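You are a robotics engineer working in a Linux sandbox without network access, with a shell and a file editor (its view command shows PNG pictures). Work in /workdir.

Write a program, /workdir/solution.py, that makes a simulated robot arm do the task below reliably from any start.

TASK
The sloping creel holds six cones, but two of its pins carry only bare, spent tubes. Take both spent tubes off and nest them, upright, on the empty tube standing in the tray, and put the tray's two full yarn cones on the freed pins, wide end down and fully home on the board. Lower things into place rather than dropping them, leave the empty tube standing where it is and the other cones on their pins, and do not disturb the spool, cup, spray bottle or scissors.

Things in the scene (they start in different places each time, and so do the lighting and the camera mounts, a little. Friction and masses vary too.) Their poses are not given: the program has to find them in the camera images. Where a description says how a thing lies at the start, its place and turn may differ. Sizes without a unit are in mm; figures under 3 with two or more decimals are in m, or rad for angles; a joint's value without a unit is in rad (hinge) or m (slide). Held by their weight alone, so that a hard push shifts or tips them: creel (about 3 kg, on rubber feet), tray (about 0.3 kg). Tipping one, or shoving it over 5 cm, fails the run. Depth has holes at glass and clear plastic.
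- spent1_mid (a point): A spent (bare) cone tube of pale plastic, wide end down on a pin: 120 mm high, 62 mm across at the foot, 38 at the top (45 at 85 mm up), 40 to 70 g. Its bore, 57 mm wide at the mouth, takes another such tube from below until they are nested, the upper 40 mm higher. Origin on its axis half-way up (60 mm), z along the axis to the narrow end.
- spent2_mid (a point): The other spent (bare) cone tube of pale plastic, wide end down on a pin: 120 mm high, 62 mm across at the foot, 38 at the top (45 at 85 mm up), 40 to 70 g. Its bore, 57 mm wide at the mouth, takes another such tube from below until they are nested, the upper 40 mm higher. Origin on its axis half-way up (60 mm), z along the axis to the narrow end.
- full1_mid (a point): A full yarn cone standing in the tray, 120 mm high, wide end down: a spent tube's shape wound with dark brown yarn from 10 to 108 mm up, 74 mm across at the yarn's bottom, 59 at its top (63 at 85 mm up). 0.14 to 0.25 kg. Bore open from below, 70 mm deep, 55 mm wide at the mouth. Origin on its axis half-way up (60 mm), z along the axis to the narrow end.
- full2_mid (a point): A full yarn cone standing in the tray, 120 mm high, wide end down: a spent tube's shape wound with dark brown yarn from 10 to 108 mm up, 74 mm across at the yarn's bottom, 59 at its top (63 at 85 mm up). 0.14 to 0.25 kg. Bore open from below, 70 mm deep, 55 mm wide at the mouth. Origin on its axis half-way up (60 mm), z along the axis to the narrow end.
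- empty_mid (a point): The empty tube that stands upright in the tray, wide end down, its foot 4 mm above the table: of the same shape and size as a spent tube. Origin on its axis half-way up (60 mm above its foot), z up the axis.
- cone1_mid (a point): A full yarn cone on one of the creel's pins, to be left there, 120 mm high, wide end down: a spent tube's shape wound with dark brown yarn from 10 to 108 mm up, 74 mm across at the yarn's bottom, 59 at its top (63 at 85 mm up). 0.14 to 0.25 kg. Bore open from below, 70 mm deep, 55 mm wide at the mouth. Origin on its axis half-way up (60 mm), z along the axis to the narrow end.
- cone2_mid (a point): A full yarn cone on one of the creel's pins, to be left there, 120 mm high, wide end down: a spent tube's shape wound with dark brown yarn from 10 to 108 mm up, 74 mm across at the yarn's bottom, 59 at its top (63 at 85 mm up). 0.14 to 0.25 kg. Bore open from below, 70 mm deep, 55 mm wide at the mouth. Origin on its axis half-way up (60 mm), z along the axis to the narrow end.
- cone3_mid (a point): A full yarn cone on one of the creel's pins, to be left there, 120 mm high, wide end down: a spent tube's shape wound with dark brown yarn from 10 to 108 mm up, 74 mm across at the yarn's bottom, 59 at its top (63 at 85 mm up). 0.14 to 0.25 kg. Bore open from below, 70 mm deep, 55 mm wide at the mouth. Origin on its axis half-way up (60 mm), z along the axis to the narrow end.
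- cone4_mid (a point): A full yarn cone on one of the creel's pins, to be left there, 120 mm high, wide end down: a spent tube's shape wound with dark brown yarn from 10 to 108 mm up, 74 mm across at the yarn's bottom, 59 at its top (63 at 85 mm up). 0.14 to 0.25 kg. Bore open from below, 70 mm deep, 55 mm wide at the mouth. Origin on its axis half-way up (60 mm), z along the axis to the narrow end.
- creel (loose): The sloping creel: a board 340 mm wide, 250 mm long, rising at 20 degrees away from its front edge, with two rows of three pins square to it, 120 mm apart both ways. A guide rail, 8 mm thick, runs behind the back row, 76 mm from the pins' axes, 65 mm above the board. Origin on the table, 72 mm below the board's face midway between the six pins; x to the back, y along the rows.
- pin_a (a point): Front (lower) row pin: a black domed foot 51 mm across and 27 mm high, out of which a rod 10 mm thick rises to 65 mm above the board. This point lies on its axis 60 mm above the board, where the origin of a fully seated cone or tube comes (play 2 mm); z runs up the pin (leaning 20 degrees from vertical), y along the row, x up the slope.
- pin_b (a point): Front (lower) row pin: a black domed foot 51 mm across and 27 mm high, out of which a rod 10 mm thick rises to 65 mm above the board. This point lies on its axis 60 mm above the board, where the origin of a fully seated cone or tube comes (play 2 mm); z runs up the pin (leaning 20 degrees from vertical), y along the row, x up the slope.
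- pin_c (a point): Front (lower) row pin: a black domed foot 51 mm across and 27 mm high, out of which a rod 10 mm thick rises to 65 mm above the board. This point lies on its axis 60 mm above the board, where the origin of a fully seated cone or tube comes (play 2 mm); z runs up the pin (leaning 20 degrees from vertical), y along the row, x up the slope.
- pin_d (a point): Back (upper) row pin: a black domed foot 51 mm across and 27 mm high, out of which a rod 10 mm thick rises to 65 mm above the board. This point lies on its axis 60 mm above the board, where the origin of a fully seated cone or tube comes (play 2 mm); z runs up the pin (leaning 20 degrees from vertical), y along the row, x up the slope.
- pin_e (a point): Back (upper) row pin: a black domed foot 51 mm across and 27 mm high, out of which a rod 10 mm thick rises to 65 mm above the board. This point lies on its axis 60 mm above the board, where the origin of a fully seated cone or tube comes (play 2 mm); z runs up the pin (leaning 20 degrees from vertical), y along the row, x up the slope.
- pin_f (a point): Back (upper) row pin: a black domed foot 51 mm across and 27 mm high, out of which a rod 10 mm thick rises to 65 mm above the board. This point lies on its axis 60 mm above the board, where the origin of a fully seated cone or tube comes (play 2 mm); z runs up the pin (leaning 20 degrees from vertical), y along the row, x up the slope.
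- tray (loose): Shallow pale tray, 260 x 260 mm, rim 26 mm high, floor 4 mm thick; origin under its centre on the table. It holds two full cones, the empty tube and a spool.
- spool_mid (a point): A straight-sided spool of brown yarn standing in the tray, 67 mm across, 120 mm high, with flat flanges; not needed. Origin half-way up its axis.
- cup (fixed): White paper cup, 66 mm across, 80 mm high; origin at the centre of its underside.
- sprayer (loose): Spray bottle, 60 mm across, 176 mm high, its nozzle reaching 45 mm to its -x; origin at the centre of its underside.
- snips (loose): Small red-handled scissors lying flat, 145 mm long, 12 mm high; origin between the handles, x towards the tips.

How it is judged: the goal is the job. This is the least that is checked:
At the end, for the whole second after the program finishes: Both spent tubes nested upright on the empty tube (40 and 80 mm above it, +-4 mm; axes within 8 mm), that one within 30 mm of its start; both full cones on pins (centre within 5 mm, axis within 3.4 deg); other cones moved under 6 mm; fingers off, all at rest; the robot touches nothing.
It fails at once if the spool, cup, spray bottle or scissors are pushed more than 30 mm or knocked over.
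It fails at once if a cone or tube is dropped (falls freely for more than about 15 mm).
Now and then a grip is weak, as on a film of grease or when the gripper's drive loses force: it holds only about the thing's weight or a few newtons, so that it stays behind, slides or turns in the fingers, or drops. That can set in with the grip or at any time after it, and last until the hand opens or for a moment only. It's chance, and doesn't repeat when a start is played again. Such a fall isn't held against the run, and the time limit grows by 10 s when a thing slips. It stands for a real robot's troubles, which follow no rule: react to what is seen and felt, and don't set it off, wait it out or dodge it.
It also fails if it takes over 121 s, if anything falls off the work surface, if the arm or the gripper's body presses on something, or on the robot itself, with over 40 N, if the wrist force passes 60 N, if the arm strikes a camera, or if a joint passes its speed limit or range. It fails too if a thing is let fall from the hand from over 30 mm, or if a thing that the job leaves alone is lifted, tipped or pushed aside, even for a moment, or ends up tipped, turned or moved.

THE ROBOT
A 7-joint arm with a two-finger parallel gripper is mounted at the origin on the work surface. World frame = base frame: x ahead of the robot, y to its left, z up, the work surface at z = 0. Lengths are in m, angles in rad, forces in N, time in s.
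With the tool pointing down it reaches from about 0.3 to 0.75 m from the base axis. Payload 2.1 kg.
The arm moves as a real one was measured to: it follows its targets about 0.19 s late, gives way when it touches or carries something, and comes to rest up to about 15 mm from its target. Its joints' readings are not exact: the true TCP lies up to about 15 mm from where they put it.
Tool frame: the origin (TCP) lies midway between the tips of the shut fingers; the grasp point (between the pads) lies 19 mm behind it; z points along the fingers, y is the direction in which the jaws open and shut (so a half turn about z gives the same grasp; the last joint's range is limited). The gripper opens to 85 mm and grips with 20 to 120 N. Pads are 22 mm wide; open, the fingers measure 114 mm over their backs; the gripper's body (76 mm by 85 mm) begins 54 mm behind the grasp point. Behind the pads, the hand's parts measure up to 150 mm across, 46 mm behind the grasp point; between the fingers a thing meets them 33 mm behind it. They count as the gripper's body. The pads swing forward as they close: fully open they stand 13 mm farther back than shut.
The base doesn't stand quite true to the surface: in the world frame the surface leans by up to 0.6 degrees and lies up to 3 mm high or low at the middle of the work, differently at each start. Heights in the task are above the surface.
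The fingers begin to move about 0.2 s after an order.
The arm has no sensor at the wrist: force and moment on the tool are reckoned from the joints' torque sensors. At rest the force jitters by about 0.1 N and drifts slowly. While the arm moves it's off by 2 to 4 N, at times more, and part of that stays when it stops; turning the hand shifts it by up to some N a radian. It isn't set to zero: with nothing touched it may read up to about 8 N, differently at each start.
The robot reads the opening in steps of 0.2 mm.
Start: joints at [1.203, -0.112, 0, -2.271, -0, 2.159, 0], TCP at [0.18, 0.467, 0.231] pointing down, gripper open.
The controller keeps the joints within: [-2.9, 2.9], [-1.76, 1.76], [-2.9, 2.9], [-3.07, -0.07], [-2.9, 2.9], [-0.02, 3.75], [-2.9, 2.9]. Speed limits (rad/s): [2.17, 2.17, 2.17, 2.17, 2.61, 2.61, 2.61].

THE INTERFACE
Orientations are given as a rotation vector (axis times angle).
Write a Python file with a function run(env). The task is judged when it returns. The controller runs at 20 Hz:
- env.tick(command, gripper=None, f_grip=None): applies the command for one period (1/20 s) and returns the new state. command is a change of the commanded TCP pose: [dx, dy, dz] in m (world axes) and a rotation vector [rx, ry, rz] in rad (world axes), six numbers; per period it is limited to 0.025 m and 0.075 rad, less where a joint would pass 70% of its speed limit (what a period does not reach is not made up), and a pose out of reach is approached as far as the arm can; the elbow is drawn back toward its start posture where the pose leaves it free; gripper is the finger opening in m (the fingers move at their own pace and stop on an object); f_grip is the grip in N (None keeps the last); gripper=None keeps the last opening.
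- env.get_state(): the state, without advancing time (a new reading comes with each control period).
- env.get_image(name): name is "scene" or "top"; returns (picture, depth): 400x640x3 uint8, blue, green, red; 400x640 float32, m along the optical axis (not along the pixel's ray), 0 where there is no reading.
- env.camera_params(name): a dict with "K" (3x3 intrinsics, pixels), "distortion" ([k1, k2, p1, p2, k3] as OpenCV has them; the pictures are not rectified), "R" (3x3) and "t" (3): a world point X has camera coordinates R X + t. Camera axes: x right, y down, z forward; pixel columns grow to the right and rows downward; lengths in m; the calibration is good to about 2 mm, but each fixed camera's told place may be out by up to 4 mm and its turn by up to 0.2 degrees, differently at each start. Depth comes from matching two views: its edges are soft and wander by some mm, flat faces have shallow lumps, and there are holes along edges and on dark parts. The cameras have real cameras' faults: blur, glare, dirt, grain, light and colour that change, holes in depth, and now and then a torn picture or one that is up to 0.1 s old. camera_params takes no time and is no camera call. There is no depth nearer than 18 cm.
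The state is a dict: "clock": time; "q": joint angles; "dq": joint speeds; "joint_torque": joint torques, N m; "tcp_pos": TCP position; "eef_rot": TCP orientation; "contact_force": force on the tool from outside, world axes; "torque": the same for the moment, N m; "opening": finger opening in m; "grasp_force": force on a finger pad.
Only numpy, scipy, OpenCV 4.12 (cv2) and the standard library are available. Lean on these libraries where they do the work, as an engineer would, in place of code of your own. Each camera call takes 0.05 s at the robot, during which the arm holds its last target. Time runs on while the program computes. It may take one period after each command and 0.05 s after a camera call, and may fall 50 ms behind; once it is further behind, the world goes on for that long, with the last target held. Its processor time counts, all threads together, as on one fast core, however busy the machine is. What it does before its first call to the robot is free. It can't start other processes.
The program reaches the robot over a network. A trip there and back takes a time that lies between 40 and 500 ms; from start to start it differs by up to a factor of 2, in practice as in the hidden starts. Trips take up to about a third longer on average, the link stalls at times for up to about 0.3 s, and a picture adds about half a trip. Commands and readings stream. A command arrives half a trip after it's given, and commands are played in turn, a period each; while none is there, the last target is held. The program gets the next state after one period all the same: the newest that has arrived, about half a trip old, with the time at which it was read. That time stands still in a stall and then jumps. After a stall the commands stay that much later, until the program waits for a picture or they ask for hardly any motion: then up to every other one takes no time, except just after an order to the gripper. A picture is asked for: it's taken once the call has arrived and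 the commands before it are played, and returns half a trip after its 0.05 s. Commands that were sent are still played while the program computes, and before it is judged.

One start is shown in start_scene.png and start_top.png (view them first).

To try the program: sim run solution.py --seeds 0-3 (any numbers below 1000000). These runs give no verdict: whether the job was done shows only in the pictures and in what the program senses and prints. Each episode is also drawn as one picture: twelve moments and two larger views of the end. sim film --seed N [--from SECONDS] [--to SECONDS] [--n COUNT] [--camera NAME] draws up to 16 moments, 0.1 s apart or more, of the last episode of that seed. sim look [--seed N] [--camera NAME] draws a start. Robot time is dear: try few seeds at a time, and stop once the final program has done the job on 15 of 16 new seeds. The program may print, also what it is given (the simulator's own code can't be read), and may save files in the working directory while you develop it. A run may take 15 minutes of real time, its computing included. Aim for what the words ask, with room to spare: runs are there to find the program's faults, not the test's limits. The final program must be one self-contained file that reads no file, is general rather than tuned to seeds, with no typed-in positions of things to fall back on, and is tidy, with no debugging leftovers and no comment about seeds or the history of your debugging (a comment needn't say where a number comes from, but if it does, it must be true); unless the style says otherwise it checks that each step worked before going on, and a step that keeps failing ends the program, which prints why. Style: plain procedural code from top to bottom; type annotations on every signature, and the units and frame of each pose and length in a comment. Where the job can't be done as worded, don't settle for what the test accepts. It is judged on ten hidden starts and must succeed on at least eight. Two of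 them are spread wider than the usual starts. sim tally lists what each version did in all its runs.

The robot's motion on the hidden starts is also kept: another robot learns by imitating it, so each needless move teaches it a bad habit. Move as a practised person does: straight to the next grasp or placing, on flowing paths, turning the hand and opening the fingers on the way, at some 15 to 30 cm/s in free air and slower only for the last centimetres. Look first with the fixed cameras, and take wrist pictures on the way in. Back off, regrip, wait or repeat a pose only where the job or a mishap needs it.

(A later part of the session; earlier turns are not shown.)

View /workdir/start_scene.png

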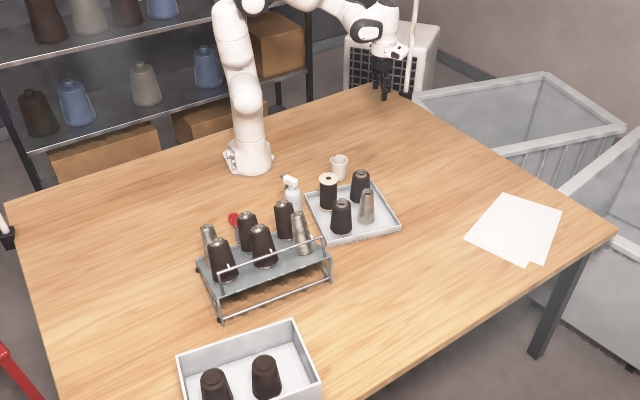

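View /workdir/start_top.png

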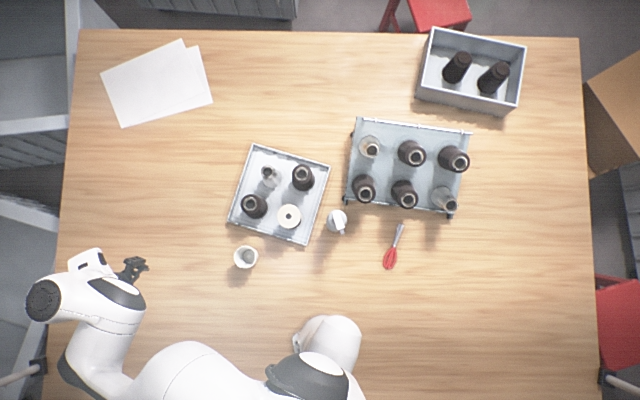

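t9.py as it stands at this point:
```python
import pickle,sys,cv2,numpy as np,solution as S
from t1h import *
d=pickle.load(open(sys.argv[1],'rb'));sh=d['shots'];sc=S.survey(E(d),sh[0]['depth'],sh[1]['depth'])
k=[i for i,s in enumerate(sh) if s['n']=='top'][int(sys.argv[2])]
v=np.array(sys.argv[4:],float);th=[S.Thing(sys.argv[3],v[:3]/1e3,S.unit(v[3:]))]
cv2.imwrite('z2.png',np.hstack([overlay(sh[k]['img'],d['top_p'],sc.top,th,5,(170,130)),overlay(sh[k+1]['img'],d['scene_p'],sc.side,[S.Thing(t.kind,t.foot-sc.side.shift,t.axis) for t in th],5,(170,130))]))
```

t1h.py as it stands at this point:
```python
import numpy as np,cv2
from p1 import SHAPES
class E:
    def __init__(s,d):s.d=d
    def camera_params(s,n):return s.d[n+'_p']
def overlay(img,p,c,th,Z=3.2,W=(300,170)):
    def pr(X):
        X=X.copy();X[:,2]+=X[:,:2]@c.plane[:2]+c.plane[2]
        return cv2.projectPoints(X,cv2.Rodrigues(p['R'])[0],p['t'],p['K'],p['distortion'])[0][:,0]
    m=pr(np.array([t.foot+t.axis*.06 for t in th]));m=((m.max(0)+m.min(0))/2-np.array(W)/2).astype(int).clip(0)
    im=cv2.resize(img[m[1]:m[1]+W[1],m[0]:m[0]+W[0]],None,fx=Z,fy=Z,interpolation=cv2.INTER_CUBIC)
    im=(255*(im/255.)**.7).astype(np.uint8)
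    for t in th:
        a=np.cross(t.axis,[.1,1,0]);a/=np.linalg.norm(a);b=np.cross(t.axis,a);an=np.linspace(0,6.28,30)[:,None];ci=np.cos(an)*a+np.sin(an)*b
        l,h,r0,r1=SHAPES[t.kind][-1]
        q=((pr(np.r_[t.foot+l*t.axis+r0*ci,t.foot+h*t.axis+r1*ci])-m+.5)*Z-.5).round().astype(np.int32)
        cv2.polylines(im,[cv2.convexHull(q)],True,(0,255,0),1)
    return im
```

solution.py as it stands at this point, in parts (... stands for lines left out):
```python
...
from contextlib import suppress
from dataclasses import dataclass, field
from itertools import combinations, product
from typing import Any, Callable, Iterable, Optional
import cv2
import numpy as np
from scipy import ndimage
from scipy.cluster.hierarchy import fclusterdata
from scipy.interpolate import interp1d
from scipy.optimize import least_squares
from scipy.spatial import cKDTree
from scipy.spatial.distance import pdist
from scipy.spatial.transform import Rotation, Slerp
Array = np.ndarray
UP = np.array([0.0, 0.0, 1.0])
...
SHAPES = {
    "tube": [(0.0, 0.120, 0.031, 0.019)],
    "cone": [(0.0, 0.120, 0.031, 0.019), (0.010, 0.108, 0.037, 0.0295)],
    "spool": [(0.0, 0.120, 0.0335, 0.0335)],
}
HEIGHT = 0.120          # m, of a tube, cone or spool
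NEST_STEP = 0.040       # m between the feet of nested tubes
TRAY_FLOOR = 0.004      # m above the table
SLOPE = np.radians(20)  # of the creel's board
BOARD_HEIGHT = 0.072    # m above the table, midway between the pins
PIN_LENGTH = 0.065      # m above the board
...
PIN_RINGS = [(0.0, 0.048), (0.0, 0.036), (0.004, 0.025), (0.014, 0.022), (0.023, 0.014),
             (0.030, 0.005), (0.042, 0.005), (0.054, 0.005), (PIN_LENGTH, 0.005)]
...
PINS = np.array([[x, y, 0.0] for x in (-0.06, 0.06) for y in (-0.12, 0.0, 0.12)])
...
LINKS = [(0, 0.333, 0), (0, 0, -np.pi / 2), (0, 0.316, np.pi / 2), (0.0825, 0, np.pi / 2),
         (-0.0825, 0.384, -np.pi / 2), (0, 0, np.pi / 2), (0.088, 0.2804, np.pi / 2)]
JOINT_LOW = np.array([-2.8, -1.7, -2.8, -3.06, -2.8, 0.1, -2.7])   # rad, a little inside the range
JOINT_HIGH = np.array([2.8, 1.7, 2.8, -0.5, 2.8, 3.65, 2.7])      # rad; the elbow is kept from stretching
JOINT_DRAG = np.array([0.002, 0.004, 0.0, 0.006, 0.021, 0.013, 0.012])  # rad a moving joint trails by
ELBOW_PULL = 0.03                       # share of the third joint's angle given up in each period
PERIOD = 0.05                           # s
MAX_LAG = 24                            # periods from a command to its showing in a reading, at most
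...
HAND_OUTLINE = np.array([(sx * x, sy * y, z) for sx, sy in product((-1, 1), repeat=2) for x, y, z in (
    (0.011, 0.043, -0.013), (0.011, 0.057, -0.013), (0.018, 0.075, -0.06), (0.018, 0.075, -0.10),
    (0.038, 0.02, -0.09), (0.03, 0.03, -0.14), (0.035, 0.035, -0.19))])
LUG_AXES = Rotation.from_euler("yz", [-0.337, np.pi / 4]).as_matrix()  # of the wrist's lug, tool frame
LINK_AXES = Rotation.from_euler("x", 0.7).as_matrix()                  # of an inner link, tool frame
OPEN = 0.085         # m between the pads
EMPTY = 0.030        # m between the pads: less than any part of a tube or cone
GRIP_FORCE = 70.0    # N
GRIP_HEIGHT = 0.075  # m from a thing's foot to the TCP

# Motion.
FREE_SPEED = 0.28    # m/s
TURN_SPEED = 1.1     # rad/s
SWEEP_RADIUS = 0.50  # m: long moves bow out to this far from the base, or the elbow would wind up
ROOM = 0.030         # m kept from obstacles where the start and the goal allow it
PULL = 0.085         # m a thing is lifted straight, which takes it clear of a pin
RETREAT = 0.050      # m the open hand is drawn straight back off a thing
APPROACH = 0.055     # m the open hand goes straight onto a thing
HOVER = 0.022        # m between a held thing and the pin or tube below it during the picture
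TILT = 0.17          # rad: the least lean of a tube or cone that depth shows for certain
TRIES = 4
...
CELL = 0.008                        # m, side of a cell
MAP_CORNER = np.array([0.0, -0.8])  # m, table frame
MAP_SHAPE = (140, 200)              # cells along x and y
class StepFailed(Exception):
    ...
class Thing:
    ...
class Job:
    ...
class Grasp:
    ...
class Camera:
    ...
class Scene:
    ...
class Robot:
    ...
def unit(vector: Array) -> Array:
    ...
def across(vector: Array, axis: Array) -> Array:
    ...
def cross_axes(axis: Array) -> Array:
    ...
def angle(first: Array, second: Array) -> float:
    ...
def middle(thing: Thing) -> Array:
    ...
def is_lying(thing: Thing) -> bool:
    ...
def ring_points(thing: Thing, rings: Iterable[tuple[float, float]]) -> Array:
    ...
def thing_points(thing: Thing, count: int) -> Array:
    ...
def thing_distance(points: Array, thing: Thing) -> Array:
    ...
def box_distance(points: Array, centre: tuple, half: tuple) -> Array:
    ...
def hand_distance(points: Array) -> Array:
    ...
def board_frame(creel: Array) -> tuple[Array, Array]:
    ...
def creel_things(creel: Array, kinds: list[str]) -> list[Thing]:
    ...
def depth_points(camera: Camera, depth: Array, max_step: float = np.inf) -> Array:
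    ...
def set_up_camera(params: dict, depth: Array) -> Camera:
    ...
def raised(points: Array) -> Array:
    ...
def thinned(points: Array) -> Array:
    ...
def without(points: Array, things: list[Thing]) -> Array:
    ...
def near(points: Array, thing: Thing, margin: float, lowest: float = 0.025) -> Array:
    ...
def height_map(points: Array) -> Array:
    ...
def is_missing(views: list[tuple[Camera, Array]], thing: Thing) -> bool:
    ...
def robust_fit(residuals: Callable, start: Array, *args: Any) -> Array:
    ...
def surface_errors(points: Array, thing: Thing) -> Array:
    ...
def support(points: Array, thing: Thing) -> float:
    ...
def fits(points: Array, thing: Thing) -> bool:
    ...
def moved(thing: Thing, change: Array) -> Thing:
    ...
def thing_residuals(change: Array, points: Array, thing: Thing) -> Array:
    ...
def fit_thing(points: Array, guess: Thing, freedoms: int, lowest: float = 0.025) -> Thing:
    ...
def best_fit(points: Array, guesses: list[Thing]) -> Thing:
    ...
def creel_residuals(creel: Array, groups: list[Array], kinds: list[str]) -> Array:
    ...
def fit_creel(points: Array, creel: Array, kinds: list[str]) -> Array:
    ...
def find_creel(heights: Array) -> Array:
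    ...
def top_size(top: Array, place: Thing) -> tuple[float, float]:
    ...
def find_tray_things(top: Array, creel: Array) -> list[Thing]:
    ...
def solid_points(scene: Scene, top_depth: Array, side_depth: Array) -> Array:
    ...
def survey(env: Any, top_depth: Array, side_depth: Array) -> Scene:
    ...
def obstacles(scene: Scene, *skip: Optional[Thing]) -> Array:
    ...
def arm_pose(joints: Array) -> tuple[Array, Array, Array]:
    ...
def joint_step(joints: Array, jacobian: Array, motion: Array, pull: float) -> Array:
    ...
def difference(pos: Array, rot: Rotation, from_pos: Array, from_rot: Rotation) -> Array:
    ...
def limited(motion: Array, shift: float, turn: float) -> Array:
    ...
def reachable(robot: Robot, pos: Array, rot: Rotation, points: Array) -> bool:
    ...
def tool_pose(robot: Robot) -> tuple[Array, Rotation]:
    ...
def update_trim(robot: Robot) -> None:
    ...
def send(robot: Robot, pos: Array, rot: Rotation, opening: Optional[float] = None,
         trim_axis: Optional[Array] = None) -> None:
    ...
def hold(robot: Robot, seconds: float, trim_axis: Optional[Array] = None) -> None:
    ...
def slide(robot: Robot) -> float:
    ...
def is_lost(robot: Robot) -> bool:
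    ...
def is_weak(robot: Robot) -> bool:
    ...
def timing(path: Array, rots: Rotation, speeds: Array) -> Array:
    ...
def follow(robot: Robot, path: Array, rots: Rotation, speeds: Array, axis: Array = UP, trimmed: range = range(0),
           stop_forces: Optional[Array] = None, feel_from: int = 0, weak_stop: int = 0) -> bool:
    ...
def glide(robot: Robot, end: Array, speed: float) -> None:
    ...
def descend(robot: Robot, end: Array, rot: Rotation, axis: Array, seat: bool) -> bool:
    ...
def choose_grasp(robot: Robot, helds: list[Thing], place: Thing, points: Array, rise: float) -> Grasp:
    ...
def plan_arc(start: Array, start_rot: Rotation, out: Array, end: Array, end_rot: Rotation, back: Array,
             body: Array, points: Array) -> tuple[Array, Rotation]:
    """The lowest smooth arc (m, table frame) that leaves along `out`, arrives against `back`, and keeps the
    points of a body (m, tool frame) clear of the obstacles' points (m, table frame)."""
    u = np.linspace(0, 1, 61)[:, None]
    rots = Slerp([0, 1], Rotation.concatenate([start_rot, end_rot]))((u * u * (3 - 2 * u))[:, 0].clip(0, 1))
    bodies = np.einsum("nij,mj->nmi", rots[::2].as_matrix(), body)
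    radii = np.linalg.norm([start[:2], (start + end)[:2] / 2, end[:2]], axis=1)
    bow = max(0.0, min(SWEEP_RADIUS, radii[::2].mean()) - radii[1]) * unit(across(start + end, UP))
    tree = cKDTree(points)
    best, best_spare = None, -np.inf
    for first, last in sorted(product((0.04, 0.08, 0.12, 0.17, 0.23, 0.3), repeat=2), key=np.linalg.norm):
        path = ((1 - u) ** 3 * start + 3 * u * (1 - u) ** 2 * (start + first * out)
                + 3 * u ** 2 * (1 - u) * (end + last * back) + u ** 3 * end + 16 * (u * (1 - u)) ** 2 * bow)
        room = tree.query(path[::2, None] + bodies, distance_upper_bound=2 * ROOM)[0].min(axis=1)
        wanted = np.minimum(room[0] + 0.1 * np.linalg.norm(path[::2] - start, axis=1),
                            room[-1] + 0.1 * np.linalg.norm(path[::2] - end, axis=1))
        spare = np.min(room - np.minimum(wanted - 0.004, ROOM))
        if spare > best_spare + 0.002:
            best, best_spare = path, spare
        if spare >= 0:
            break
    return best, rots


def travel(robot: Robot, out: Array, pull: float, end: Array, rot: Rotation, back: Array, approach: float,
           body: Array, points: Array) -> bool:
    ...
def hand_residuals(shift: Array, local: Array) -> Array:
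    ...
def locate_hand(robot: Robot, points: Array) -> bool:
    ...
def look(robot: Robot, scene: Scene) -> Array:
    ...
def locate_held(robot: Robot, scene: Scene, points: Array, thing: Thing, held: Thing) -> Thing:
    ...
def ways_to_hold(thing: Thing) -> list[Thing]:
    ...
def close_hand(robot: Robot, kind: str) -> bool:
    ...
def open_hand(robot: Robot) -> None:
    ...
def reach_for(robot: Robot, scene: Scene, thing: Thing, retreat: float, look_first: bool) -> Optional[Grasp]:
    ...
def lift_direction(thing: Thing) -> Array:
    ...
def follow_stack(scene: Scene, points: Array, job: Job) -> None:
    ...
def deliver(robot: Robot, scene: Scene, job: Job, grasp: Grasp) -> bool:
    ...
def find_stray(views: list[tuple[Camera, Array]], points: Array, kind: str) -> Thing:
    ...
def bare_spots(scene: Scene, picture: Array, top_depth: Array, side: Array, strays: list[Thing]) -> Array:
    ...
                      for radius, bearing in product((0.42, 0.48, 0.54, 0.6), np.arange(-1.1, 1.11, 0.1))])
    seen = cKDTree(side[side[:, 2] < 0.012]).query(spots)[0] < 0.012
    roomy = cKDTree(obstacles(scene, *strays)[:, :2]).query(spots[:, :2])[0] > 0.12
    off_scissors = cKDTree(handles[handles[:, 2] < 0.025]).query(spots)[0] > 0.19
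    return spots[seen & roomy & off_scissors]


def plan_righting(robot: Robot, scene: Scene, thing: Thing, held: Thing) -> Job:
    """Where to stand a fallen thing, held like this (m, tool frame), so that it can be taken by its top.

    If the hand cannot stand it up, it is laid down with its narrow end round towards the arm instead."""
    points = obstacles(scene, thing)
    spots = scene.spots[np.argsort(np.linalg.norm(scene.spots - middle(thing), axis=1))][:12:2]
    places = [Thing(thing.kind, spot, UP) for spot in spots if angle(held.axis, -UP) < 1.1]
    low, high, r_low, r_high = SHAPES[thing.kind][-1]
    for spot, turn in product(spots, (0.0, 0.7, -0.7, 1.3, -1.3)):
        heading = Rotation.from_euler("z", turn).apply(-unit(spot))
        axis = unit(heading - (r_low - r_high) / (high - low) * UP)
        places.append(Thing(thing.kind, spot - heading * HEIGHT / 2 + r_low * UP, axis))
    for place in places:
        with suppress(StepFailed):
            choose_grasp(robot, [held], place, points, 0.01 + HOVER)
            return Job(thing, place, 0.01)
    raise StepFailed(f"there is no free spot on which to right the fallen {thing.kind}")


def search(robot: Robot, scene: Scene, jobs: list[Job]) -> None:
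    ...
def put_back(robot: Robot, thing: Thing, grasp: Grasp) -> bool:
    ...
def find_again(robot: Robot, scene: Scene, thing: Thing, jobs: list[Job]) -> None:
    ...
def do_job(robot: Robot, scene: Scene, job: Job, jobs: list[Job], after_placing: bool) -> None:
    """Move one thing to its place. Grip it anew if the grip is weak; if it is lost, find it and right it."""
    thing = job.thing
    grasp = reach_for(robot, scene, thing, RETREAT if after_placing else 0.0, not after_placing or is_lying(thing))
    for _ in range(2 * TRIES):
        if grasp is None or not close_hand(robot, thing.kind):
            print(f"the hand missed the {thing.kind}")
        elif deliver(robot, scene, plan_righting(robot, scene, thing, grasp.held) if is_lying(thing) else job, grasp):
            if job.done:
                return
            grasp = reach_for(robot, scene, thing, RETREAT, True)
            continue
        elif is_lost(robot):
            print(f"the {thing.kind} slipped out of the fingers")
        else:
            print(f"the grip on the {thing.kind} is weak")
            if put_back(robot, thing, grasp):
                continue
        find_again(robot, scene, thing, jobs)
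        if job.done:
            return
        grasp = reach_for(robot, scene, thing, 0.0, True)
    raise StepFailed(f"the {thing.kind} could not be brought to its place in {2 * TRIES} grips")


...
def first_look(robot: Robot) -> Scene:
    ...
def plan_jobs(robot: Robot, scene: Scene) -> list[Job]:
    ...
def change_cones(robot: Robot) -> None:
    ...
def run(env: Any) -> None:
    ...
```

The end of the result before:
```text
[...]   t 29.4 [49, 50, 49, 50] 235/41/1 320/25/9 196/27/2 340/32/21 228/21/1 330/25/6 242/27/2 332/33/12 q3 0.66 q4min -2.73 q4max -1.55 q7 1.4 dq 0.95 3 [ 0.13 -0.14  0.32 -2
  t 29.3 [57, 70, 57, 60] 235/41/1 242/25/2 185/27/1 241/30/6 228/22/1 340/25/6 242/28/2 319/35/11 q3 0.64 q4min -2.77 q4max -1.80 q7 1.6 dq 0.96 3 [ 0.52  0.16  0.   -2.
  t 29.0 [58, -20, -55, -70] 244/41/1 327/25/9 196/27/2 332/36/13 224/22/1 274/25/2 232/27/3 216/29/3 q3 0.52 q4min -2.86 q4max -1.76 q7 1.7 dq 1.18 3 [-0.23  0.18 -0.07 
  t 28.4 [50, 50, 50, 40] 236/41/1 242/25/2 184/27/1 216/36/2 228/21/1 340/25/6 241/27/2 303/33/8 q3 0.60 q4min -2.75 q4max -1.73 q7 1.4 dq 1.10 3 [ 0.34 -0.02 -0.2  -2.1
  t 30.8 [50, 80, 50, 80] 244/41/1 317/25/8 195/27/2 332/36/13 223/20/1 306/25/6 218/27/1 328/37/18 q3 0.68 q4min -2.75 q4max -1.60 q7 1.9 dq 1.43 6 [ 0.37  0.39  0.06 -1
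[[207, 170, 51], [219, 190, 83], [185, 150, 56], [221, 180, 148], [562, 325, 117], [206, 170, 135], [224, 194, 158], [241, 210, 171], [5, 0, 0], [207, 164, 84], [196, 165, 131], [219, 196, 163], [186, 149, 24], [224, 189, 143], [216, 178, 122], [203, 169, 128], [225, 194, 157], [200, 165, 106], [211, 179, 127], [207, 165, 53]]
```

```bash
cd /workdir; sed -i 's/red > 2.0 \*/red > 1.6 */' solution.py; cat >> tail.py <<'E'
def _right(r,*a):_p('righting',r.place.foot*1e3,r.place.axis*57,'held',a[3].axis*57)
_wrap('plan_righting',_right)
E
cat solution.py tail.py > dev.py; for c in "1 .3 3" "2 .5 1" "3 .5 0" "4 .4 6"; do set -- $c; (cat dev.py droptail.py; echo "DROP_N=$1;DROP_F=$2") > devdrop$1.py; sim run devdrop$1.py --seeds $3 > o$1.txt & done; wait; cat o?.txt
```

```text
seed 3: ran (87.35 s, 4.28 s of it while the program computed)
  peaks (forces smoothed over 0.04 s; joint_speed as a share of its limit): {'wrist_N': 30.05, 'joint_speed': 0.33}
  printed:
      6.7 grip tube True err [-1.1  0.6 -1.1] w 43.7 f 70 yaw 53
      7.8 FORCED DROP
    the tube slipped out of the fingers
      12.8 stray [464.5 118.9  22.1] [-3.8 41.4 38.9]
    the hand missed the tube
    the hand missed the tube
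    the hand missed the tube
    the hand missed the tube
    the hand missed the tube
    the hand missed the tube
    the hand missed the tube
    Stopped: the tube could not be brought to its place in 8 grips.
    data/r1799226106688.pkl
seed 3 drawn, picture: /workdir/pics/film_42_3.png
1 run
seed 1: ran (74.46 s, 2.03 s of it while the program computed)
  peaks (forces smoothed over 0.04 s; joint_speed as a share of its limit): {'wrist_N': 13.52, 'joint_speed': 0.36}
  printed:
      8.2 grip tube True err [-4.1  2.9 -1.3] w 44.2 f 71 yaw 74
    the grip on the tube is weak
      10.2 grip tube True err [-2.8  3.9 -0.2] w 44.2 f 71 yaw 75
      12.1 FORCED DROP
    the tube slipped out of the fingers
      17.5 stray [766.4 193.5  28.4] [-54.  -18.1  -3.1]
      24.8 grip tube True err [ 2.9  0.  -3.1] w 49.0 f 72 yaw 14
      24.8 righting [356.6 555.4  31. ] [-30.6 -47.7  -5.7] held [-55.6   0.  -12.5]
      28.7 held [58.2  1.5  5.8] [-55.6   0.  -12.5] was [58.5  0.   4.2] off [-10.3   3.3  -0.5] w 49.0
      30.5 seat False err [3.6 1.  0.7] over 16.6
      35.2 grip tube True err [ 2.8 -0.5 -3.3] w 42.6 f 71 yaw 58
      35.2 righting [356.6 555.4  31. ] [-30.6 -47.7  -5.7] held [-55.6   0.  -12.5]
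    the grip on the tube is weak
      37.2 grip tube True err [ 2.3  0.5 -2. ] w 41.1 f 70 yaw 57
      37.2 righting [356.6 555.4  31. ] [-30.6 -47.7  -5.7] held [-55.6   0.  -12.5]
      39.7 held [82.8 -0.3  9.3] [-55.6   0.  -12.5] was [82.9  0.   8.7] off [-10.4  -0.9   1.2] w 41.1
      41.5 seat False err [ 2.3 -1.   1.4] over 15.7
      46.2 grip tube True err [ 3.  -0.2 -3.2] w 39.8 f 70 yaw 57
      46.2 righting [356.6 555.4  31. ] [-30.6 -47.7  -5.7] held [-55.6   0.  -12.5]
      48.6 held [82.4 -0.9 12.3] [-55.6   0.  -12.5] was [82.9  0.   9.8] off [-8.7  0.2  0.5] w 39.8
      50.5 seat False err [ 2.5 -1.6  3.3] over 19.2
      55.1 grip tube True err [ 2.5  0.3 -3.1] w 38.9 f 70 yaw 57
      55.1 righting [356.6 555.4  31. ] [-30.6 -47.7  -5.7] held [-55.6   0.  -12.5]
      57.6 held [103.   -2.    6.9] [-56.8   3.5  -3.8] was [82.9  0.   9.7] off [-10.9  -0.9  -0. ] w 38.9
      59.7 seat False err [ 8.9 -2.9 -5.6] over 18.2
      64.9 grip tube True err [ 3.  -0.4 -2.8] w 40.6 f 70 yaw 57
      64.9 righting [356.6 555.4  31. ] [-30.6 -47.7  -5.7] held [-55.6   0.  -12.5]
      67.2 held [82.6  0.7 11. ] [-55.6   0.  -12.5] was [82.9  0.   9.4] off [-10.1   1.2  -0.7] w 40.6
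      69.1 seat False err [ 3.  -0.9  2.3] over 17.9
    Stopped: the tube could not be brought to its place in 8 grips.
    data/r1799226047483.pkl
seed 1 drawn, picture: /workdir/pics/film_39_1.png
1 run
seed 0: ran (37.73 s, 1.34 s of it while the program computed)
  peaks (forces smoothed over 0.04 s; joint_speed as a share of its limit): {'wrist_N': 14.16, 'joint_speed': 0.33}
  printed:
      6.9 grip tube True err [-0.2  0.8 -1.4] w 44.3 f 70 yaw 49
      10.2 held [ 4.1 -2.5 76.4] [ -0.  -0. -57.] was [ 0.   0.  76.4] off [4.1 2.4 1.1] w 44.3
      12.6 seat False err [-0.6  2.   1.5] over 11.8
      16.3 grip cone True err [2.2 2.2 0.6] w 59.4 f 74 yaw 30
      19.2 held [-5.2  0.4 74.5] [ -0.  -0. -57.] was [ 0.   0.  74.5] off [-0.4  5.3 -0.5] w 59.2
      21.5 seat False err [-0.2 -0.5  0.4] over 11.3
      25.5 grip tube True err [ 4.1  0.9 -2.7] w 44.0 f 71 yaw 49
      26.9 FORCED DROP
    the tube slipped out of the fingers
      34.7 stray [ 455.  -174.3   34.4] [ 12.5 -55.5  -3.8]
    Stopped: the hand has no room or reach for the tube at [ 0.5 -0.2  0. ] m.
    data/r1799225945362.pkl
seed 0 drawn, picture: /workdir/pics/film_40_0.png
1 run
seed 6: stopped at 47.79 s: the arm or the gripper's body pressed on something with over 40 N (47.79 s, 1.52 s of it while the program computed)
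  peaks (forces smoothed over 0.04 s; joint_speed as a share of its limit): {'wrist_N': 11.71, 'joint_speed': 0.68}
  printed:
      6.8 grip tube True err [-1.1  0.7 -1.3] w 44.0 f 70 yaw 87
      10.2 held [ 5.3 -0.4 76.3] [ -0.  -0. -57.] was [ 0.   0.  76.3] off [-0.   2.6  0.1] w 43.9
      12.4 seat False err [-1.2  0.6 -0.4] over 7.6
      16.2 grip cone True err [2.2 2.  2.6] w 59.7 f 74 yaw 60
      19.7 held [-4.8 -1.6 72.4] [ -0.  -0. -57.] was [ 0.   0.  72.4] off [-7.1  1.  -2.2] w 59.2
      22.1 seat False err [1.5 0.5 2.3] over 13.2
      25.9 grip tube True err [ 2.1  2.4 -2. ] w 43.4 f 71 yaw 87
      29.4 held [-3.  -0.2 77. ] [ -0.  -0. -57.] was [ 0.  0. 77.] off [ 2.   3.5 -2.3] w 43.4
      31.9 seat False err [-1.   1.9  0.5] over 12.2
      35.7 grip cone True err [0.8 2.8 1.3] w 58.9 f 74 yaw 40
      36.9 FORCED DROP
    the cone slipped out of the fingers
      43.5 stray [412.4 -20.   37.9] [-27.1 -50.   -4.1]
    data/r1799225964512.pkl
seed 6 drawn, picture: /workdir/pics/film_41_6.png
1 run
```

```bash
cd /workdir; python3 t9.py data/r1799226106688.pkl 1 tube 464.5 118.9 22.1 -3.8 41.4 38.9; cp z2.png a.png; python3 t9.py data/r1799225945362.pkl 1 tube 455 -174.3 34.4 12.5 -55.5 -3.8; cp z2.png b.png;python3 t9.py data/r1799225964512.pkl 1 cone 412.4 -20 37.9 -27.1 -50 -4.1; python3 -c "
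import cv2,numpy as np,pickle
cv2.imwrite('z2.png',cv2.resize(np.vstack([cv2.imread(f) for f in('a.png','b.png','z2.png')]),None,fx=.7,fy=.7))
np.set_printoptions(precision=2,suppress=True,linewidth=200)
for l in pickle.load(open('data/r1799225964512.pkl','rb'))['log'][-50::7]:print(l['clock'],l['ph'],l['q'],l['tcp_pos'],l['aim'])
"; sim film --seed 6 --from 44 --to 47.8 --n 6
```

View /workdir/z2.png

View /workdir/pics/film_41_6.png

```text
picture: /workdir/pics/part_0_6.png
Traceback (most recent call last):
  File "/workdir/t9.py", line 3, in <module>
    d=pickle.load(open(sys.argv[1],'rb'));sh=d['shots'];sc=S.survey(E(d),sh[0]['depth'],sh[1]['depth'])
                  ~~~~^^^^^^^^^^^^^^^^^^
FileNotFoundError: [Errno 2] No such file or directory: 'data/r1799225964512.pkl'
Traceback (most recent call last):
  File "<string>", line 5, in <module>
    for l in pickle.load(open('data/r1799225964512.pkl','rb'))['log'][-50::7]:print(l['clock'],l['ph'],l['q'],l['tcp_pos'],l['aim'])
                         ~~~~^^^^^^^^^^^^^^^^^^^^^^^^^^^^^^^^
FileNotFoundError: [Errno 2] No such file or directory: 'data/r1799225964512.pkl'
```

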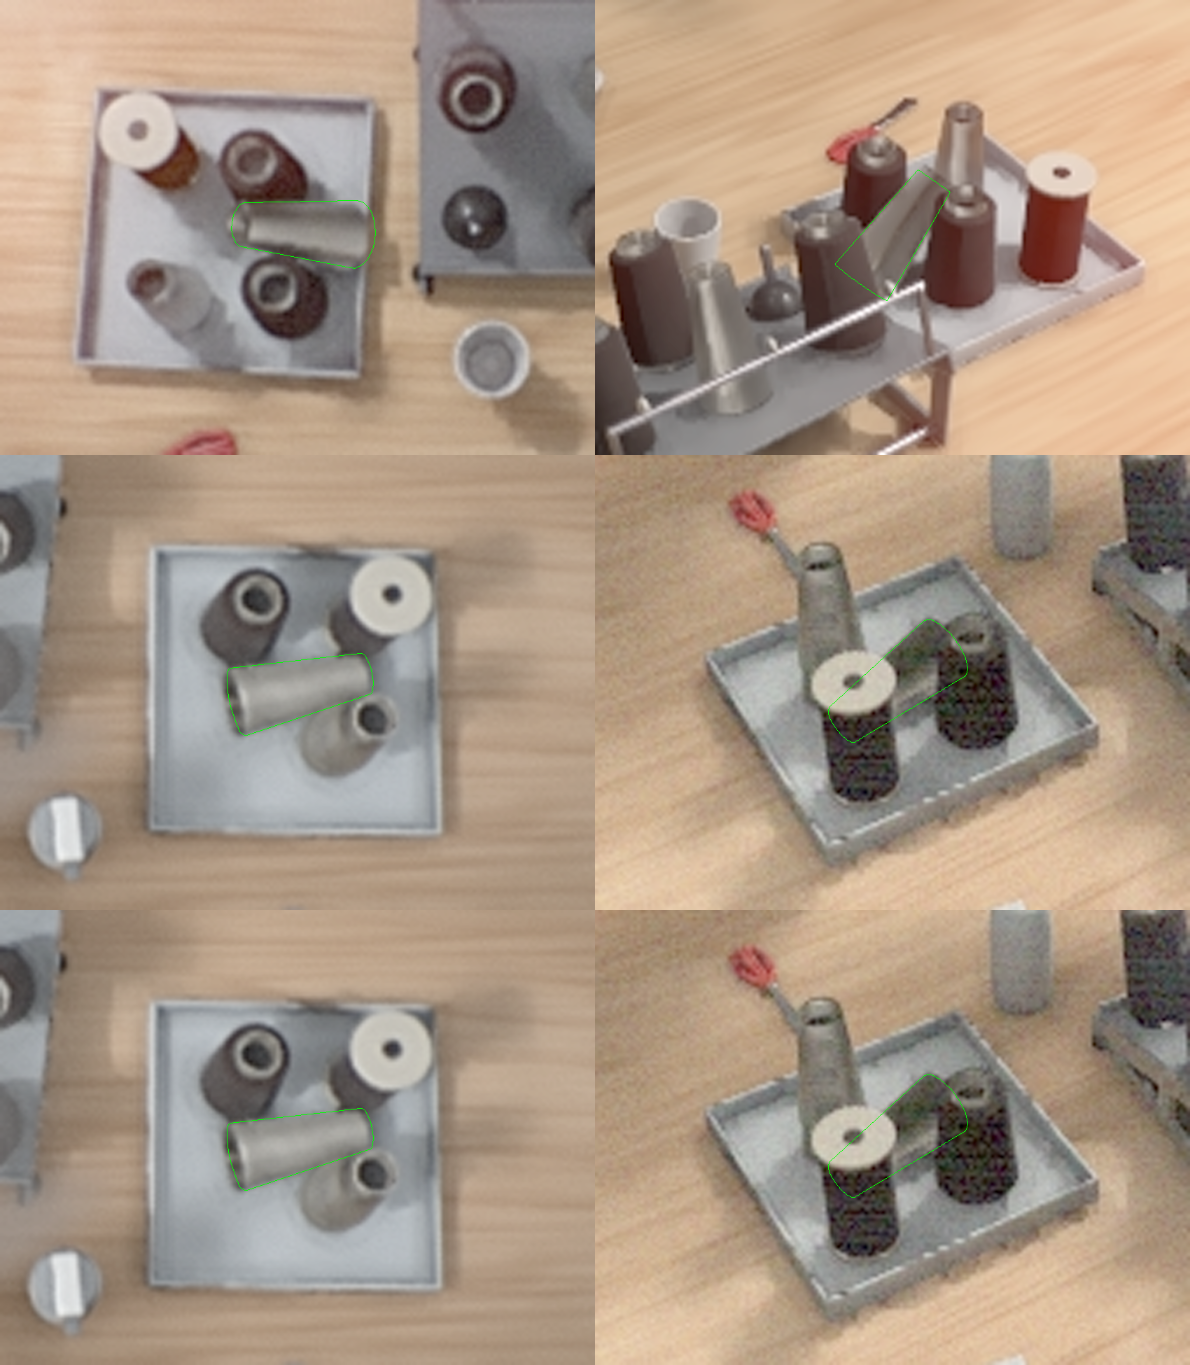

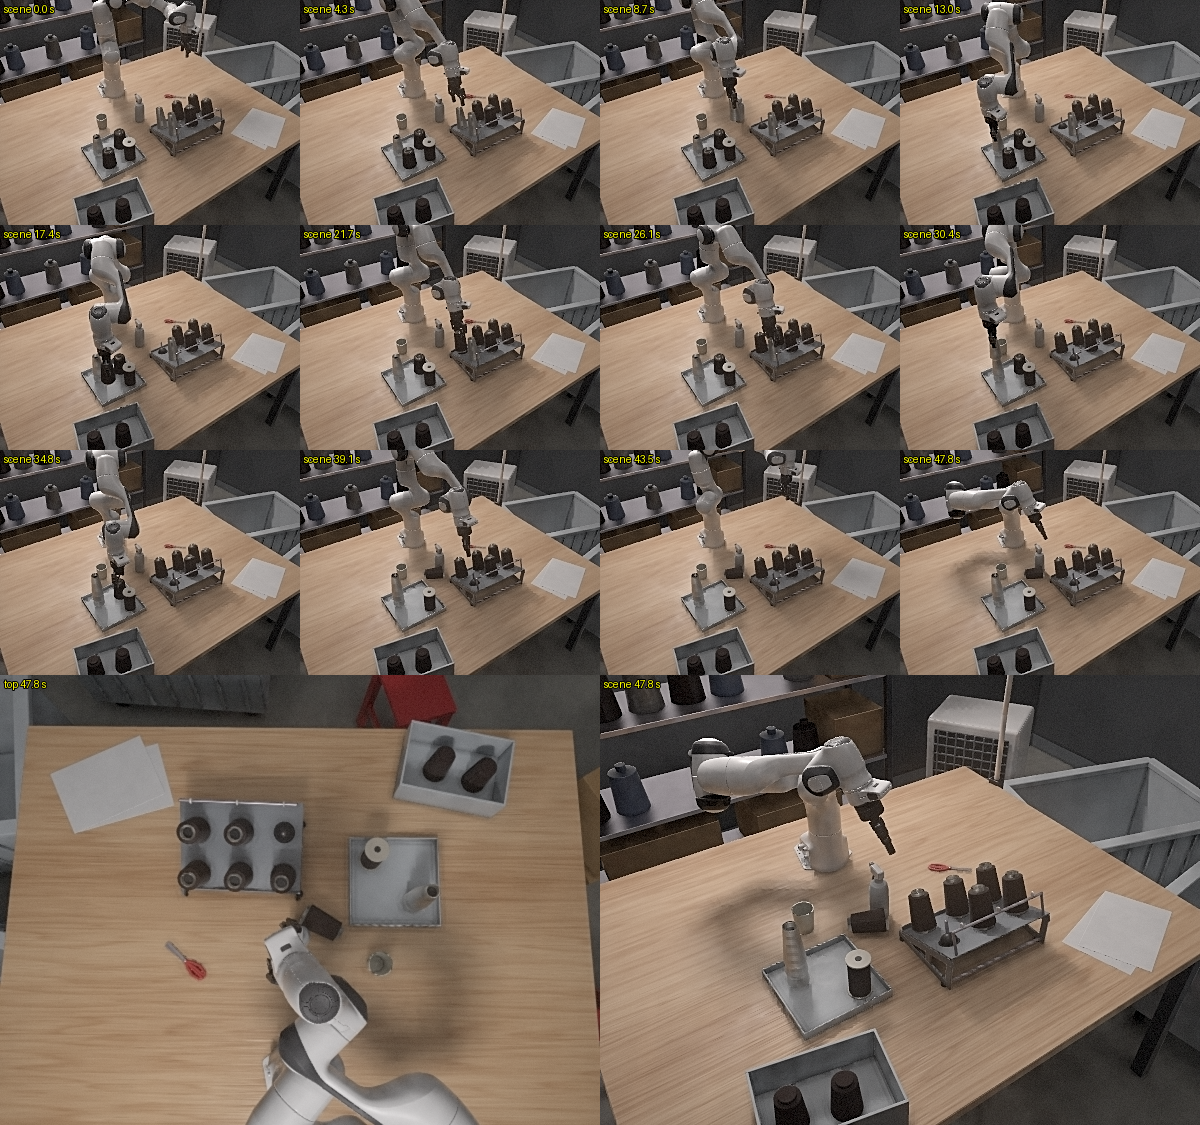

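```bash
cd /workdir; python3 - <<'E'
exec(open('ed.py').read())
rep('''    radii = np.linalg.norm([start[:2], (start + end)[:2] / 2, end[:2]], axis=1)
    bow = max(0.0, min(SWEEP_RADIUS, radii[::2].mean()) - radii[1]) * unit(across(start + end, UP))
''','''    wrists = np.linspace(start, end, 3) - rots[::30].apply(LINKS[-1][1] * UP)  # at the start, half-way and end
    radii = np.hypot(wrists[:, 0], wrists[:, 1])
    bow = max(0.0, min(SWEEP_RADIUS, radii[::2].mean()) - radii[1]) * unit(across(wrists[1], UP))
''')
rep("SWEEP_RADIUS = 0.50  # m: long moves bow out to this far from the base, or the elbow would wind up","SWEEP_RADIUS = 0.46  # m: long moves bow out to keep the wrist this far from the base, or the elbow winds up")
save()
E
OMP_NUM_THREADS=1 python3 fake.py | grep -v ^Done | cut -c1-160
cat > t12.py <<'E'
import pickle,sys,cv2,numpy as np,solution as S,time
from t1h import *
np.set_printoptions(precision=2,suppress=True,linewidth=200)
d=pickle.load(open('data/r1799226047483.pkl','rb'));sh=d['shots'];sc=S.survey(E(d),sh[0]['depth'],sh[1]['depth'])
st=[l for l in d['log'] if l['clock']>31][0];R=S.Rotation.from_rotvec(st['eef_rot']);r=S.Robot(None,st,None,st['tcp_pos'],R,None,None)
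t=S.Thing('tube',np.array([356.6,555.4,31])/1e3,S.unit(np.array([-30.6,-47.7,-5.7])));O=S.obstacles(sc)
ap=S.arm_pose
def p(j):
    if len(j)==5:print('wrist',ap(j)[0],np.linalg.norm(O-ap(j)[0],axis=1).min(),last[0])
    last[0]=j;return ap(j)
last=[0];S.arm_pose=p
for h in S.ways_to_hold(t)[:6]:
    try:g=S.choose_grasp(r,[h],t,O,S.PULL);print(h.axis,'ok',S.hand_distance(g.rot.apply(O-g.pos,inverse=True)).min())
    except S.StepFailed:print(h.axis,'no')
d=pickle.load(open('data/r1799226106688.pkl','rb'))
for l in d['log'][270:380:3]:print(round(l['clock'],1),l['ph'],l['tcp_pos']*1e3,l['aim']*1e3,l['contact_force'],-S.Rotation.from_rotvec(l['eef_rot']).apply(S.UP))
E
python3 t12.py
```

```text
  t 33.0 [74, 70, 64, 60] 237/40/2 317/25/11 186/27/2 330/38/16 228/21/2 330/25/6 250/28/3 331/31/12 q3 1.06 q4min -2.51 q4max -1.37 q7 2.5 dq 1.35 4 [ 0.11 -0.
  t 28.7 [49, -50, -64, -60] 232/41/1 242/25/2 196/27/2 217/34/2 228/22/2 330/25/7 233/28/3 332/38/15 q3 0.72 q4min -2.84 q4max -2.10 q7 1.7 dq 1.26 6 [-0.25 -0
  t 32.1 [75, 130, 56, 50] 227/40/1 289/25/8 196/27/2 291/35/11 228/21/2 340/25/6 219/27/2 424/29/20 q3 0.87 q4min -2.47 q4max -1.89 q7 2.4 dq 1.16 4 [ 0.03 -0.
  t 29.2 [50, 50, 50, 10] 233/41/1 302/25/9 196/27/2 307/33/14 228/22/1 310/25/5 242/27/2 351/38/18 q3 0.61 q4min -2.45 q4max -1.99 q7 1.4 dq 0.86 6 [ 0.09 -0.2
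  t 27.3 [54, 50, 54, 50] 236/41/1 242/25/2 185/27/2 217/37/2 228/21/1 330/25/6 233/27/3 332/36/12 q3 0.50 q4min -2.87 q4max -2.12 q7 1.3 dq 0.88 1 [ 0.34 -0.33
  t 29.7 [50, 20, 50, 50] 233/41/1 242/25/2 184/27/2 241/31/6 228/21/1 330/25/7 241/27/2 319/34/12 q3 0.63 q4min -2.79 q4max -1.47 q7 1.5 dq 1.11 3 [-0.24  0.38
  t 28.3 [87, 60, 87, 30] 233/42/1 242/25/2 195/28/2 261/35/11 228/22/2 283/25/2 224/28/2 327/29/13 q3 0.68 q4min -2.74 q4max -1.71 q7 1.8 dq 1.54 6 [-0.43  0.0
  t 30.8 [83, 60, 54, 50] 229/41/2 289/25/9 186/28/2 340/27/25 228/22/2 310/25/5 242/27/3 319/37/11 q3 0.79 q4min -2.50 q4max -2.03 q7 2.2 dq 1.21 6 [-0.   -0.0
  t 31.7 [49, -30, -64, 20] 239/41/1 316/25/10 185/28/2 328/31/17 228/23/1 282/25/2 268/27/4 251/29/2 q3 0.76 q4min -2.44 q4max -1.79 q7 2.4 dq 1.19 6 [ 0.18 -0
  t 29.8 [88, 70, 59, 60] 233/42/2 289/25/7 185/27/2 328/31/16 228/23/2 324/25/5 218/28/2 350/38/15 q3 0.98 q4min -2.66 q4max -1.62 q7 2.3 dq 1.44 4 [ 0.46 -0.1
  t 30.1 [80, 60, 51, 50] 233/41/1 335/25/11 195/28/2 328/31/16 228/21/1 343/25/7 224/27/2 423/20/18 q3 0.65 q4min -2.53 q4max -1.65 q7 1.4 dq 0.80 3 [ 0.03  0.
  t 26.7 [69, 30, 59, 50] 235/41/1 242/25/2 195/28/2 216/30/2 228/21/1 283/25/2 223/27/2 251/33/2 q3 0.59 q4min -2.94 q4max -1.56 q7 1.4 dq 1.27 3 [ 0.29  0.1  
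  t 32.3 [55, 30, 55, 50] 230/32/1 302/25/11 196/28/2 306/38/17 228/21/1 343/25/7 218/27/1 332/29/12 q3 1.12 q4min -2.67 q4max -1.55 q7 2.1 dq 1.09 3 [ 0.16  0.
  t 28.5 [52, 60, 52, 60] 247/41/1 263/25/2 185/28/2 265/32/6 224/21/2 306/25/8 251/28/3 280/30/11 q3 0.51 q4min -2.67 q4max -1.99 q7 1.4 dq 0.88 1 [-0.05 -0.19
  t 27.4 [90, 130, 62, 40] 239/42/2 242/25/2 195/27/2 261/31/10 228/23/2 283/25/2 218/27/2 281/30/9 q3 0.82 q4min -2.86 q4max -1.94 q7 1.9 dq 1.05 6 [ 0.03 -0.3
  t 29.4 [49, 50, 49, 50] 235/40/2 320/25/10 196/27/2 340/32/22 228/21/2 330/25/6 242/27/2 332/33/12 q3 0.65 q4min -2.73 q4max -1.55 q7 1.4 dq 0.95 3 [ 0.14 -0.
  t 29.3 [57, 70, 57, 60] 235/41/1 242/25/2 185/27/1 241/30/6 228/22/1 340/25/6 242/28/2 319/35/11 q3 0.65 q4min -2.77 q4max -1.80 q7 1.6 dq 0.96 3 [ 0.52  0.16
  t 29.0 [58, -20, -55, -70] 244/41/1 327/25/10 196/27/2 332/36/14 224/22/2 274/25/2 232/27/3 216/29/3 q3 0.52 q4min -2.86 q4max -1.76 q7 1.7 dq 1.18 3 [-0.23  
  t 28.4 [50, 50, 50, 40] 236/41/2 242/25/2 184/27/1 216/36/2 228/21/2 340/25/7 241/27/2 303/33/8 q3 0.61 q4min -2.75 q4max -1.73 q7 1.4 dq 1.10 3 [ 0.34 -0.02 
  t 30.9 [50, 80, 50, 80] 244/41/1 317/25/8 195/27/2 332/36/14 223/20/1 322/25/7 218/27/2 328/36/18 q3 0.68 q4min -2.75 q4max -1.60 q7 1.9 dq 1.43 6 [ 0.37  0.3
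[ 0.68  0.   -0.73] no
wrist [0.17 0.25 0.11] 0.22247877367097948 [ 1.07  0.76 -0.09 -2.52 -0.04  4.2   0.09]
wrist [0.16 0.26 0.12] 0.23910372680846048 [ 1.43  0.8  -0.33 -2.52  0.14  4.17  0.12]
[-0.68  0.   -0.73] no
[ 0.84  0.   -0.54] no
wrist [0.19 0.28 0.18] 0.25919235054864365 [ 1.14  0.56 -0.14 -2.54 -0.06  3.77  0.1 ]
wrist [0.21 0.27 0.18] 0.23743675509371848 [ 0.62  0.59  0.27 -2.53 -0.2   3.75  0.03]
wrist [0.16 0.3  0.18] 0.2810598682140647 [ 1.61  0.64 -0.49 -2.54  0.09  3.73  0.15]
[-0.84  0.   -0.54] no
[ 0.98  0.   -0.22] no
wrist [0.23 0.34 0.25] 0.3063578233835481 [ 0.96  0.42  0.02 -2.39 -0.12  3.13  0.09]
wrist [0.22 0.34 0.33] 0.37205029690615343 [ 0.89  0.2   0.1  -2.42 -0.07  2.94  0.05]
[-0.98  0.   -0.22] ok 0.08709428976813652
17.4 look [470.56 180.99 140.95] [471.25 184.08 132.02] [-0.19 -0.68  0.02] [0.16 0.13 0.98]
18.2 descend [472.69 175.35 128.66] [470.86 180.06 126.67] [ 1.79 -2.64  1.6 ] [0.17 0.13 0.98]
18.4 descend [472.68 175.38 128.66] [467.55 184.41 117.53] [ 2.27 -2.85  1.78] [0.17 0.13 0.98]
18.5 descend [472.47 176.61 128.34] [465.56 183.21 105.84] [ 1.37 -1.4   0.97] [0.17 0.13 0.98]
18.7 descend [470.25 183.16 124.46] [463.59 182.03  94.27] [ 0.34 -1.43  0.25] [0.17 0.1  0.98]
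18.8 glide [471.45 185.97 122.23] [462.69 181.49  88.97] [-0.47 -3.18 12.96] [0.16 0.09 0.98]
19.0 glide [472.3  186.06 121.47] [464.45 182.55  99.31] [-4.72 -4.6  19.99] [0.16 0.08 0.98]
19.1 glide [472.3  186.19 120.84] [468.04 184.7  120.42] [-4.93 -4.42 25.46] [0.15 0.07 0.99]
19.3 glide [471.44 185.78 120.76] [470.68 186.28 135.9 ] [-4.05 -4.78 20.63] [0.15 0.07 0.99]
19.4 glide [470.76 186.29 121.57] [471.59 186.83 141.25] [-0.33 -3.52  8.53] [0.15 0.07 0.99]
19.6  [468.45 187.23 123.53] [471.63 186.85 141.47] [ 1.92 -2.57 -0.82] [0.16 0.07 0.98]
19.7  [467.11 191.36 130.6 ] [471.63 186.85 141.47] [ 0.12 -0.79  0.01] [0.18 0.08 0.98]
19.9 look [468.54 193.16 135.56] [471.63 186.85 141.47] [ 1.85 -0.71  1.81] [0.18 0.08 0.98]
20.0 look [469.49 193.03 137.51] [471.63 186.85 141.47] [-1.01  0.2   0.83] [0.18 0.08 0.98]
20.7 travel [469.63 191.88 137.38] [470.65 191.54 142.43] [-1.23 -1.   -0.55] [0.18 0.08 0.98]
20.9 travel [469.63 191.88 137.37] [469.51 197.62 151.07] [-1.22 -1.12 -0.56] [0.18 0.08 0.98]
21.0 travel [469.61 191.9  137.37] [462.06 216.15 165.51] [-0.87 -0.92 -0.64] [0.18 0.08 0.98]
21.1 travel [469.54 191.99 137.71] [449.5  240.04 180.59] [-1.14 -1.07 -0.98] [0.18 0.08 0.98]
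21.3 travel [468.46 197.58 144.01] [435.39 262.71 193.84] [ 2.23 -2.6  -0.16] [0.18 0.09 0.98]
21.4 travel [464.79 209.9  153.77] [420.09 284.3  206.04] [ 1.7  -2.83 -1.07] [0.17 0.1  0.98]
21.6 travel [454.78 232.13 168.42] [403.75 304.92 217.51] [ 0.2  -2.8  -0.13] [0.16 0.1  0.98]
21.7 travel [436.82 259.98 183.66] [386.47 324.64 228.4 ] [ 1.48 -1.24  0.6 ] [0.15 0.11 0.98]
21.9 travel [417.85 286.06 197.53] [368.3  343.5  238.81] [ 1.46 -1.66 -0.53] [0.14 0.12 0.98]
22.0 travel [405.67 301.93 206.33] [349.27 361.52 248.75] [ 1.74 -0.49 -0.75] [0.12 0.12 0.98]
22.2 travel [390.52 320.6  216.9 ] [329.37 378.69 258.22] [ 2.14 -2.1  -2.5 ] [0.11 0.12 0.99]
22.3 travel [370.72 342.99 229.77] [308.62 395.02 267.21] [ 1.1  -0.97  2.14] [0.09 0.12 0.99]
22.5 travel [352.91 361.3  240.46] [286.98 410.48 275.66] [ 0.61 -1.86  0.41] [0.07 0.12 0.99]
22.6 travel [333.4  379.59 251.28] [264.42 425.01 283.42] [ 1.84 -1.78 -0.43] [0.05 0.11 0.99]
22.8 travel [315.37 395.12 260.47] [240.84 438.53 290.23] [ 2.45 -0.68 -1.81] [0.03 0.1  0.99]
22.9 travel [293.22 412.36 270.36] [216.2  450.88 295.48] [ 3.04 -0.83  0.88] [0.01 0.09 1.  ]
23.1 travel [271.29 427.22 278.74] [195.16 459.85 297.06] [ 1.63  0.07 -1.13] [-0.    0.08  1.  ]
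23.2 travel [249.35 440.26 285.78] [183.99 463.83 293.26] [ 1.78 -0.27  0.72] [-0.    0.06  1.  ]
23.4 travel [222.23 454.53 292.85] [182.98 464.15 290.44] [ 1.14 -0.42 -0.93] [-0.    0.04  1.  ]
23.5  [200.78 464.7  295.94] [182.98 464.15 290.44] [ 1.37 -0.41 -0.66] [-0.    0.02  1.  ]
23.7  [186.33 469.69 293.83] [182.98 464.15 290.44] [-0.6   0.78  1.02] [-0.    0.01  1.  ]
25.0 travel [185.2 468.  288.4] [188.61 460.36 289.57] [0.54 1.23 0.19] [-0.    0.01  1.  ]
25.1 travel [185.2 468.  288.4] [206.24 451.5  285.47] [0.5  1.38 0.23] [-0.    0.01  1.  ]
```

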